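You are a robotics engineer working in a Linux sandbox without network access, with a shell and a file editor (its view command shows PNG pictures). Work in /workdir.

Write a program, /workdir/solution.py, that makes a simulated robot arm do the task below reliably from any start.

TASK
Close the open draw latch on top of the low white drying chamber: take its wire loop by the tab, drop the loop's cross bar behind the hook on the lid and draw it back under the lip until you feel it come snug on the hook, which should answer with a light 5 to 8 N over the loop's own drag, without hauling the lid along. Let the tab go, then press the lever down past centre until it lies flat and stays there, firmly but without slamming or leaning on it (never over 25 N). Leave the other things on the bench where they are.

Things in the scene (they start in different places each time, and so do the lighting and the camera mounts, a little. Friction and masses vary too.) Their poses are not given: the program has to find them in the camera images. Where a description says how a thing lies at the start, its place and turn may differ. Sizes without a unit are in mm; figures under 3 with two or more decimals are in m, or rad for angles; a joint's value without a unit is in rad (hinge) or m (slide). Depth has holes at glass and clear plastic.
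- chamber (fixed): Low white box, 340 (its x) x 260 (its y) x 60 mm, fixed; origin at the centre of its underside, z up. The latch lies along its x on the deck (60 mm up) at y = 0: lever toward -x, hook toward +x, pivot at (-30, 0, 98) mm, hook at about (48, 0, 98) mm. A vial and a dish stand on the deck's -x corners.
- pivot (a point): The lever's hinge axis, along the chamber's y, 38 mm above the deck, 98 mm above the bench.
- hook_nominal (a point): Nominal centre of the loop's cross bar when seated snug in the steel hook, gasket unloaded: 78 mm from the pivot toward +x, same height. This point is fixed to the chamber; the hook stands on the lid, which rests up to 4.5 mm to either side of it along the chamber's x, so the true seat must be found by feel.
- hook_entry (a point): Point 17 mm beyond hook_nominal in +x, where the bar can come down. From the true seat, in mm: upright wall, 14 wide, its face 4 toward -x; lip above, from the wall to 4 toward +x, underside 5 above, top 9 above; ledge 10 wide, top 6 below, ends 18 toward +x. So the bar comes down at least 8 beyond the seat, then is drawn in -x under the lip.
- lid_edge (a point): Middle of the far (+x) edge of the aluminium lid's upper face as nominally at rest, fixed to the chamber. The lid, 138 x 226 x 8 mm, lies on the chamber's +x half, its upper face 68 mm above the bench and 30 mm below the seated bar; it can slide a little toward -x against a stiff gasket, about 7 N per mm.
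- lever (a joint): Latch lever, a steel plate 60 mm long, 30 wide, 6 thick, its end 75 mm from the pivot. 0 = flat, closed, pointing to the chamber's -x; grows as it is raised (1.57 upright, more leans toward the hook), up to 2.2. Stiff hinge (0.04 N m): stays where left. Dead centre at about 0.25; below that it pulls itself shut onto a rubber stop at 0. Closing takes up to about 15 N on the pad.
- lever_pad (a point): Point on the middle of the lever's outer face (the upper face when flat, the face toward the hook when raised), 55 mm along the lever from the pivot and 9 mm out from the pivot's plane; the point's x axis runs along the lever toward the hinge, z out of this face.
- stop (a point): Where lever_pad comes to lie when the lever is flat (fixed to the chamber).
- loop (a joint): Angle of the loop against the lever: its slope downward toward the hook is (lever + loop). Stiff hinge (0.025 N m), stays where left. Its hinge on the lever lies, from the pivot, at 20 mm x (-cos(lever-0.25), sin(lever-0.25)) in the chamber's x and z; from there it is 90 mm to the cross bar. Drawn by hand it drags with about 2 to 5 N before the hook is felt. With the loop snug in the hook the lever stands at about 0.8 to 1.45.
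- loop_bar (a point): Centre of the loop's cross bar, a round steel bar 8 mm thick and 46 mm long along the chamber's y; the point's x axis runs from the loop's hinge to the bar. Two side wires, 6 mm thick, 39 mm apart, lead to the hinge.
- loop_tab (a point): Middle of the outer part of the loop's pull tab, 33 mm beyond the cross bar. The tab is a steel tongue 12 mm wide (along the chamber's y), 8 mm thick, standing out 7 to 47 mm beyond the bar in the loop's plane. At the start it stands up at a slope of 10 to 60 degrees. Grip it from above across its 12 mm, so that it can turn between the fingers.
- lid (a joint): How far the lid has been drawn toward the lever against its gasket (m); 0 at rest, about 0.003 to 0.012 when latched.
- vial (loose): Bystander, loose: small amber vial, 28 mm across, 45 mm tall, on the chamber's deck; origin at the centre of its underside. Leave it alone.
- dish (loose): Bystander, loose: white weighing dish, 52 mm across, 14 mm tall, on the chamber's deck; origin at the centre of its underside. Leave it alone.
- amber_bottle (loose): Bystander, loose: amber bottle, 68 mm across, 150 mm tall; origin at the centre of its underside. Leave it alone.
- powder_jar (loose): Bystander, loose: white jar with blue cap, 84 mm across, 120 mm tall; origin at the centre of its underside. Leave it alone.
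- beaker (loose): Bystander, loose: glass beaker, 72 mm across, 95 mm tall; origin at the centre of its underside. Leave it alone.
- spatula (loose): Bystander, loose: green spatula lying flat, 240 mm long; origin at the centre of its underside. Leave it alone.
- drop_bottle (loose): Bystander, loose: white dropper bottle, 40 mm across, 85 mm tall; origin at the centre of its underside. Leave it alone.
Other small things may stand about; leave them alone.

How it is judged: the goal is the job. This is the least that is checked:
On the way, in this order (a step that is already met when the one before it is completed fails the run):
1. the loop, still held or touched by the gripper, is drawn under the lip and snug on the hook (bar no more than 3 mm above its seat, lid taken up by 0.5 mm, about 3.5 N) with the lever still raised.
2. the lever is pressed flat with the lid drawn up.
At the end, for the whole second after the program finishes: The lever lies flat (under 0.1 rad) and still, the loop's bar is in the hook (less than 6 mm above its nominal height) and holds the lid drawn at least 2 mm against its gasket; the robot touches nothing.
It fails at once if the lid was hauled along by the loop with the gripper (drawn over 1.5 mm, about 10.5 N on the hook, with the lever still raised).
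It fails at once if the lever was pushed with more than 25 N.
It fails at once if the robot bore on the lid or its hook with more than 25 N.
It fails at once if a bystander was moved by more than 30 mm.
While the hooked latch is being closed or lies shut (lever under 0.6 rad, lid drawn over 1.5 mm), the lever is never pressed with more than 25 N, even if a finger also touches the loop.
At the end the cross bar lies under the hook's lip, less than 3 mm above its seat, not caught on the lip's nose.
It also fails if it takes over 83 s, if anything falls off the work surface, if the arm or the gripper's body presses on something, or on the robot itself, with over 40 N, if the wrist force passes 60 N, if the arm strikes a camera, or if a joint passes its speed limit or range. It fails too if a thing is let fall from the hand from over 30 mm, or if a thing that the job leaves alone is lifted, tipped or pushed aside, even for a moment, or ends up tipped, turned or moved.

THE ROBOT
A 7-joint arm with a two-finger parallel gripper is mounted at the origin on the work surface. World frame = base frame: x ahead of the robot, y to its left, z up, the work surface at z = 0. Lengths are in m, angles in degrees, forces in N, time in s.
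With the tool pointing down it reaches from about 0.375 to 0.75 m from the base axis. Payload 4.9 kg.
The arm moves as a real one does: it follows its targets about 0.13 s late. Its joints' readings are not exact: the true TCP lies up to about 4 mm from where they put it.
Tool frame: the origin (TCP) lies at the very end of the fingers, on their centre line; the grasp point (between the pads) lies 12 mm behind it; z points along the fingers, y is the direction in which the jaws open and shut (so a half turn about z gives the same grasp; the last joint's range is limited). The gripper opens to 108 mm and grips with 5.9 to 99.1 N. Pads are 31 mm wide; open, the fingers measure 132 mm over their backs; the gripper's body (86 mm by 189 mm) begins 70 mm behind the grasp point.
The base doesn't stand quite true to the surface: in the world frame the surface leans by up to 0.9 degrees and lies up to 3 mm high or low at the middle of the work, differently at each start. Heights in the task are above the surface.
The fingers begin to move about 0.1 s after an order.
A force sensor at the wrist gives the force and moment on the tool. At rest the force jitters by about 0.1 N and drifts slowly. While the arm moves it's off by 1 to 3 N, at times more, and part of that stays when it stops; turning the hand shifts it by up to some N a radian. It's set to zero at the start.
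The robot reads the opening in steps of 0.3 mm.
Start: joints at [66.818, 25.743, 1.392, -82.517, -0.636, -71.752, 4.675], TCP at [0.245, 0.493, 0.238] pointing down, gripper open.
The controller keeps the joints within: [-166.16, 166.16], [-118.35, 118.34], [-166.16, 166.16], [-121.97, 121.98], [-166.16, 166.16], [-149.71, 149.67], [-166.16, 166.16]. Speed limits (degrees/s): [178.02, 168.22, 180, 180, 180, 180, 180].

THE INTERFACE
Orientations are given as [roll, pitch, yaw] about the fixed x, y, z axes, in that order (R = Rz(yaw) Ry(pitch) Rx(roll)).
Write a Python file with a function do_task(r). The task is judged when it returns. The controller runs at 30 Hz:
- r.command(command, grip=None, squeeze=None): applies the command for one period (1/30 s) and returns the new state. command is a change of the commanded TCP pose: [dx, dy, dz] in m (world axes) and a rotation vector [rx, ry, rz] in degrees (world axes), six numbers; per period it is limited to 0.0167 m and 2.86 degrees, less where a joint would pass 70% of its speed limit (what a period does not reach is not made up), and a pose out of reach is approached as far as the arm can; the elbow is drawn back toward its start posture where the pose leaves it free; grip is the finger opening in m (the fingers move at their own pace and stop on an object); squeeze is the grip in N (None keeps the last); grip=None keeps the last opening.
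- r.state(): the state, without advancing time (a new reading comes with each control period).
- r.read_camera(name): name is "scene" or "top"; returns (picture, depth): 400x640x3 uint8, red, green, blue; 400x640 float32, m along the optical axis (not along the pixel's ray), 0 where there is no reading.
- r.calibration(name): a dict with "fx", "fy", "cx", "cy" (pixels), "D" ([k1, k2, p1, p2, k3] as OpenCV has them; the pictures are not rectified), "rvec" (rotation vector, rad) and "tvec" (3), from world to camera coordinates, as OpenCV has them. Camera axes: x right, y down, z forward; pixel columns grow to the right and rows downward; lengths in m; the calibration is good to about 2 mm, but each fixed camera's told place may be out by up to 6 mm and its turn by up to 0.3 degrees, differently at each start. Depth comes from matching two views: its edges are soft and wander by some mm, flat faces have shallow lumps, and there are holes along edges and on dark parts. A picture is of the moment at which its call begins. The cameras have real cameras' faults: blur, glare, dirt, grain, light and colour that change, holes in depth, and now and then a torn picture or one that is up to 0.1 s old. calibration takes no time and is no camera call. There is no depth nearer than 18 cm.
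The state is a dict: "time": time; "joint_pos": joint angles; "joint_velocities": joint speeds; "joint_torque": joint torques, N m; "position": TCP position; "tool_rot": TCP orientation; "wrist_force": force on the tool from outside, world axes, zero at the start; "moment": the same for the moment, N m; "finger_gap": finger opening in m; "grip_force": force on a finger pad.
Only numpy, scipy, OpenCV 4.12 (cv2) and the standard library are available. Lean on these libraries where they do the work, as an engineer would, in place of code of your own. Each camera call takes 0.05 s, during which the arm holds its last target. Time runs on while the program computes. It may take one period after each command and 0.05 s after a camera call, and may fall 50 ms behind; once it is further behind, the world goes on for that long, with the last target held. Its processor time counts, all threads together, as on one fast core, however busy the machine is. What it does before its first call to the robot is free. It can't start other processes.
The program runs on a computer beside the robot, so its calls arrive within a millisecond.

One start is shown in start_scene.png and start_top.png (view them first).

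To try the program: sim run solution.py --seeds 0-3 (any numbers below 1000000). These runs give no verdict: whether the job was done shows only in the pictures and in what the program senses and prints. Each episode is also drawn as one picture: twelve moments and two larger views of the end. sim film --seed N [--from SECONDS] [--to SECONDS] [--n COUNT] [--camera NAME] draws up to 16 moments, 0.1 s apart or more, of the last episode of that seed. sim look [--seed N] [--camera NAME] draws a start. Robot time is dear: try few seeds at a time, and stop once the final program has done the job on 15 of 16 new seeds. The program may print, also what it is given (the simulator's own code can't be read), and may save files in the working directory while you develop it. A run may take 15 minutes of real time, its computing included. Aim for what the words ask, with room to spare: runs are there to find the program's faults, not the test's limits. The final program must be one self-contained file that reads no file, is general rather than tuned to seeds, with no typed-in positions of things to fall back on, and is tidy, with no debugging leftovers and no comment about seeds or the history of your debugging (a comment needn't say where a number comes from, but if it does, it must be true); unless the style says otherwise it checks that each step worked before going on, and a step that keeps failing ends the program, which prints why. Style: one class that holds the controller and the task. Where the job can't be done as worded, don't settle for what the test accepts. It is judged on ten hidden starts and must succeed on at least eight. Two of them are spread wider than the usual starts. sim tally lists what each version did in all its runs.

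View /workdir/start_scene.png

View /workdir/start_top.png

```bash
cd /workdir; ls -la; sim --help; sim run --help; sim look --help; sim film --help; nproc; python3 -c "import matplotlib; print('mpl')"
```

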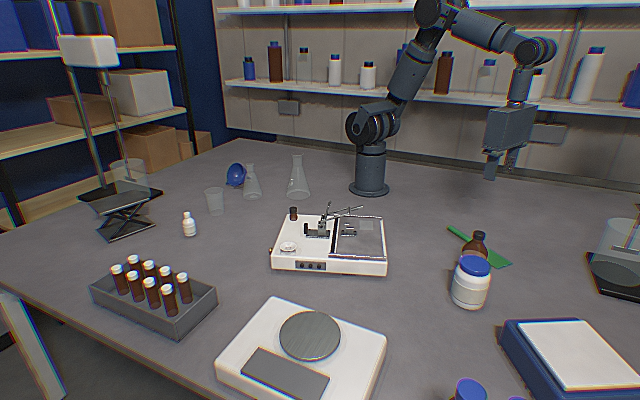

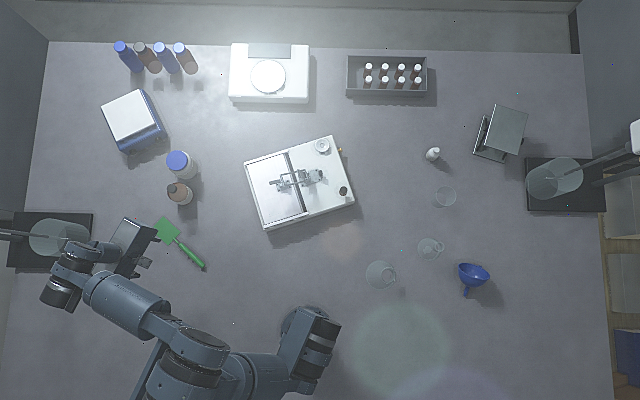

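```text
total 800
drwxr-xr-x  3 agent agent   4096 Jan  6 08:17 .
drwxr-xr-x 23 root  root    4096 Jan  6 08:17 ..
drwxr-xr-x  2 agent agent   4096 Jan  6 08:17 pics
-rw-r--r--  1 agent agent 422186 Jan  1  1970 start_scene.png
-rw-r--r--  1 agent agent 380698 Jan  1  1970 start_top.png
usage: sim [-h] {run,look,film,tally} ...

positional arguments:
  {run,look,film,tally}

options:
  -h, --help            show this help message and exit
usage: sim run [-h] [--seeds SEEDS] [--film] program

positional arguments:
  program

options:
  -h, --help     show this help message and exit
  --seeds SEEDS
  --film
usage: sim look [-h] [--seed SEED] [--camera CAMERA]

options:
  -h, --help       show this help message and exit
  --seed SEED
  --camera CAMERA
usage: sim film [-h] [--seed SEED] [--from START] [--to STOP] [--n N]
                [--camera CAMERA]

options:
  -h, --help       show this help message and exit
  --seed SEED
  --from START
  --to STOP
  --n N
  --camera CAMERA
4
Traceback (most recent call last):
  File "<string>", line 1, in <module>
    import matplotlib; print('mpl')
    ^^^^^^^^^^^^^^^^^
ModuleNotFoundError: No module named 'matplotlib'
```

```bash
cd /workdir; mkdir -p data; cat > cap.py <<'E'
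import numpy as np, pickle, os, time
def do_task(r):
    out={'state':r.state()}
    for n in ('scene','top'):
        out[n+'_cal']=r.calibration(n)
        out[n]=[]
    for i in range(8):
        for n in ('scene','top'):
            out[n].append(r.read_camera(n))
    k=len(os.listdir('data'))
    pickle.dump(out,open(f'data/c{k}.pkl','wb'))
    print(k,out['state'],out['scene_cal'],out['top_cal'])
E
time sim run cap.py --seeds 0-5; ls data pics
```

```text
seed 0: ran (2.1 s)
  peaks (forces smoothed over 0.04 s; joint_speed as a share of its limit): {'wrist_N': 0.03, 'joint_speed': 0.0}
  printed:
    2 {'time': 0.0, 'joint_pos': array([ 66.81823555,  25.77941364,   1.39560384, -82.51980545,
            -0.63323317, -71.75348784,   4.67575285]), 'joint_velocities': array([-0.17567535, -0.06758128, -0.14521701, -0.00416235,  0.07977274,
            0.29589906,  0.01778192]), 'joint_torque': array([-9.80374266e-02, -4.04185219e+01, -2.19186766e+00,  1.63923382e+01,
           -8.77499480e-01, -4.07946109e-02,  4.13746035e-03]), 'position': array([0.244487  , 0.4925824 , 0.23808868]), 'tool_rot': array([-1.79998012e+02,  4.53008020e-02,  6.35979880e+01]), 'wrist_force': array([0., 0., 0.]), 'moment': array([-0.00247151, -0.00159866, -0.00371754]), 'grip_force': 0.0, 'finger_gap': 0.107535} {'fx': 345.89444444444445, 'fy': 345.89444444444445, 'cx': 319.5, 'cy': 199.5, 'D': array([-0.,  0.,  0.,  0.,  0.]), 'rvec': array([ 1.21728861,  1.92047279, -1.16829656]), 'tvec': array([ 0.2148711 , -0.05907449,  1.59077809])} {'fx': 425.21, 'fy': 425.21, 'cx': 317.53, 'cy': 198.465, 'D': array([0., 0., 0., 0., 0.]), 'rvec': array([ 2.13311434, -2.09084406,  0.20660629]), 'tvec': array([-0.03226895,  0.48606132,  1.48371583])}
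seed 1: ran (2.1 s)
  peaks (forces smoothed over 0.04 s; joint_speed as a share of its limit): {'wrist_N': 0.03, 'joint_speed': 0.0}
  printed:
    3 {'time': 0.0, 'joint_pos': array([ 66.81895254,  25.77913813,   1.39536263, -82.53868722,
            -0.63305405, -71.7530659 ,   4.67523213]), 'joint_velocities': array([-0.1418264 , -0.00862589,  0.19384489,  0.14249251,  0.10371892,
            0.14057734,  0.080514  ]), 'joint_torque': array([-5.07539726e-01, -3.98390543e+01, -2.26576521e+00,  1.48230428e+01,
           -9.02392196e-01,  4.85307288e-03,  3.94068771e-03]), 'position': array([0.24442403, 0.49244458, 0.23797727]), 'tool_rot': array([-1.79999371e+02,  6.34362501e-02,  6.35991509e+01]), 'wrist_force': array([0., 0., 0.]), 'moment': array([ 0.0036685 , -0.00839337,  0.00248326]), 'grip_force': 0.0, 'finger_gap': 0.107535} {'fx': 345.89444444444445, 'fy': 345.89444444444445, 'cx': 319.5, 'cy': 199.5, 'D': array([-0.,  0.,  0.,  0.,  0.]), 'rvec': array([ 1.22459121,  1.94319641, -1.20084893]), 'tvec': array([ 0.24073661, -0.08794725,  1.57844888])} {'fx': 425.21, 'fy': 425.21, 'cx': 317.53, 'cy': 198.465, 'D': array([0., 0., 0., 0., 0.]), 'rvec': array([ 2.01895811, -2.22212398,  0.2189031 ]), 'tvec': array([0.01689097, 0.49136145, 1.46587395])}
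seed 2: ran (2.1 s)
  peaks (forces smoothed over 0.04 s; joint_speed as a share of its limit): {'wrist_N': 0.06, 'joint_speed': 0.0}
  printed:
    1 {'time': 0.0, 'joint_pos': array([ 66.81873444,  25.77976368,   1.39536921, -82.53843603,
            -0.63347054, -71.75249719,   4.67540347]), 'joint_velocities': array([ 0.10591073,  0.07038965,  0.10664209, -0.12933331,  0.1229559 ,
            0.07169766, -0.00098895]), 'joint_torque': array([ 2.61208815e-03, -4.05443831e+01, -2.17709346e+00,  1.46886668e+01,
           -8.68999660e-01, -5.28704416e-02, -8.63244499e-04]), 'position': array([0.24443002, 0.4924475 , 0.23797313]), 'tool_rot': array([-1.79999731e+02,  6.32115192e-02,  6.35988951e+01]), 'wrist_force': array([0., 0., 0.]), 'moment': array([ 0.0009239 ,  0.00482005, -0.00262518]), 'grip_force': 0.0, 'finger_gap': 0.107535} {'fx': 345.89444444444445, 'fy': 345.89444444444445, 'cx': 319.5, 'cy': 199.5, 'D': array([-0.,  0.,  0.,  0.,  0.]), 'rvec': array([ 1.18386407,  1.94099546, -1.17720266]), 'tvec': array([ 0.21367658, -0.04636482,  1.5698962 ])} {'fx': 425.21, 'fy': 425.21, 'cx': 317.53, 'cy': 198.465, 'D': array([0., 0., 0., 0., 0.]), 'rvec': array([ 2.2224138 , -1.97374556,  0.19489939]), 'tvec': array([-0.05126683,  0.47865705,  1.46296328])}
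seed 3: ran (2.1 s)
  peaks (forces smoothed over 0.04 s; joint_speed as a share of its limit): {'wrist_N': 0.03, 'joint_speed': 0.0}
  printed:
    0 {'time': 0.0, 'joint_pos': array([ 66.81788648,  25.77969533,   1.39474917, -82.53845625,
            -0.63297467, -71.75287386,   4.67548157]), 'joint_velocities': array([ 0.02248893,  0.09510776, -0.0327625 , -0.13085509, -0.00518957,
           -0.05536621, -0.00450952]), 'joint_torque': array([ 5.50200458e-01, -4.05060104e+01, -1.93374841e+00,  1.46902380e+01,
           -8.25658244e-01, -4.54197656e-02,  5.28822755e-03]), 'position': array([0.24443837, 0.49243935, 0.23797379]), 'tool_rot': array([-1.79999560e+02,  6.35620959e-02,  6.35972554e+01]), 'wrist_force': array([0., 0., 0.]), 'moment': array([-0.00244155, -0.00339419, -0.00519031]), 'grip_force': 0.0, 'finger_gap': 0.107535} {'fx': 345.89444444444445, 'fy': 345.89444444444445, 'cx': 319.5, 'cy': 199.5, 'D': array([-0.,  0.,  0.,  0.,  0.]), 'rvec': array([ 1.20358021,  1.94013816, -1.21186316]), 'tvec': array([ 0.24367121, -0.0408898 ,  1.57776039])} {'fx': 425.21, 'fy': 425.21, 'cx': 317.53, 'cy': 198.465, 'D': array([0., 0., 0., 0., 0.]), 'rvec': array([ 2.13684344, -2.10657311,  0.18818462]), 'tvec': array([-0.0350873 ,  0.46325428,  1.49847004])}
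seed 4: ran (2.1 s)
  peaks (forces smoothed over 0.04 s; joint_speed as a share of its limit): {'wrist_N': 0.02, 'joint_speed': 0.0}
  printed:
    4 {'time': 0.0, 'joint_pos': array([ 66.81882765,  25.77914491,   1.39537277, -82.51965832,
            -0.63306819, -71.75326266,   4.67492204]), 'joint_velocities': array([-0.0523539 , -0.08016731, -0.09661698,  0.0581478 ,  0.0808771 ,
           -0.03879398, -0.02338592]), 'joint_torque': array([-3.50477662e-01, -3.98401205e+01, -2.20155840e+00,  1.65072838e+01,
           -8.94619589e-01,  1.20334610e-02, -2.11200652e-03]), 'position': array([0.24448382, 0.49258668, 0.23809221]), 'tool_rot': array([-1.79997911e+02,  4.46684922e-02,  6.35991495e+01]), 'wrist_force': array([0., 0., 0.]), 'moment': array([ 0.00964058, -0.00692426,  0.01035288]), 'grip_force': 0.0, 'finger_gap': 0.107535} {'fx': 345.89444444444445, 'fy': 345.89444444444445, 'cx': 319.5, 'cy': 199.5, 'D': array([-0.,  0.,  0.,  0.,  0.]), 'rvec': array([ 1.17535544,  1.88235554, -1.21635605]), 'tvec': array([0.2128253 , 0.00186462, 1.60536309])} {'fx': 425.21, 'fy': 425.21, 'cx': 317.53, 'cy': 198.465, 'D': array([0., 0., 0., 0., 0.]), 'rvec': array([ 2.08770279, -2.15083857,  0.20570026]), 'tvec': array([-0.01648515,  0.5057687 ,  1.4898387 ])}
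seed 5: ran (2.1 s)
  peaks (forces smoothed over 0.04 s; joint_speed as a share of its limit): {'wrist_N': 0.04, 'joint_speed': 0.0}
  printed:
    5 {'time': 0.0, 'joint_pos': array([ 66.81865181,  25.74394325,   1.39530176, -82.53891614,
            -0.63303478, -71.75313375,   4.67483244]), 'joint_velocities': array([-0.0846397 , -0.1649869 ,  0.04049976, -0.00410672,  0.0699031 ,
           -0.22571723, -0.10754064]), 'joint_torque': array([-1.31081664e-01, -4.46788556e+01, -2.23780554e+00,  1.46799486e+01,
           -8.83869699e-01, -5.57467268e-02,  6.11025935e-03]), 'position': array([0.24443938, 0.49247189, 0.2383131 ]), 'tool_rot': array([-1.79997425e+02,  2.85927670e-02,  6.35991930e+01]), 'wrist_force': array([0., 0., 0.]), 'moment': array([-0.00081474,  0.0021808 ,  0.00349585]), 'grip_force': 0.0, 'finger_gap': 0.107535} {'fx': 345.89444444444445, 'fy': 345.89444444444445, 'cx': 319.5, 'cy': 199.5, 'D': array([-0.,  0.,  0.,  0.,  0.]), 'rvec': array([ 1.18913813,  1.92208669, -1.20457487]), 'tvec': array([ 0.24347626, -0.03327599,  1.6009004 ])} {'fx': 425.21, 'fy': 425.21, 'cx': 317.53, 'cy': 198.465, 'D': array([0., 0., 0., 0., 0.]), 'rvec': array([ 2.10741481, -2.12367241,  0.19864602]), 'tvec': array([-0.02921246,  0.48168444,  1.49592474])}
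6 run
data:
c0.pkl
c1.pkl
c2.pkl
c3.pkl
c4.pkl
c5.pkl

pics:

real	0m24.597s
user	0m0.025s
sys	0m0.012s
```

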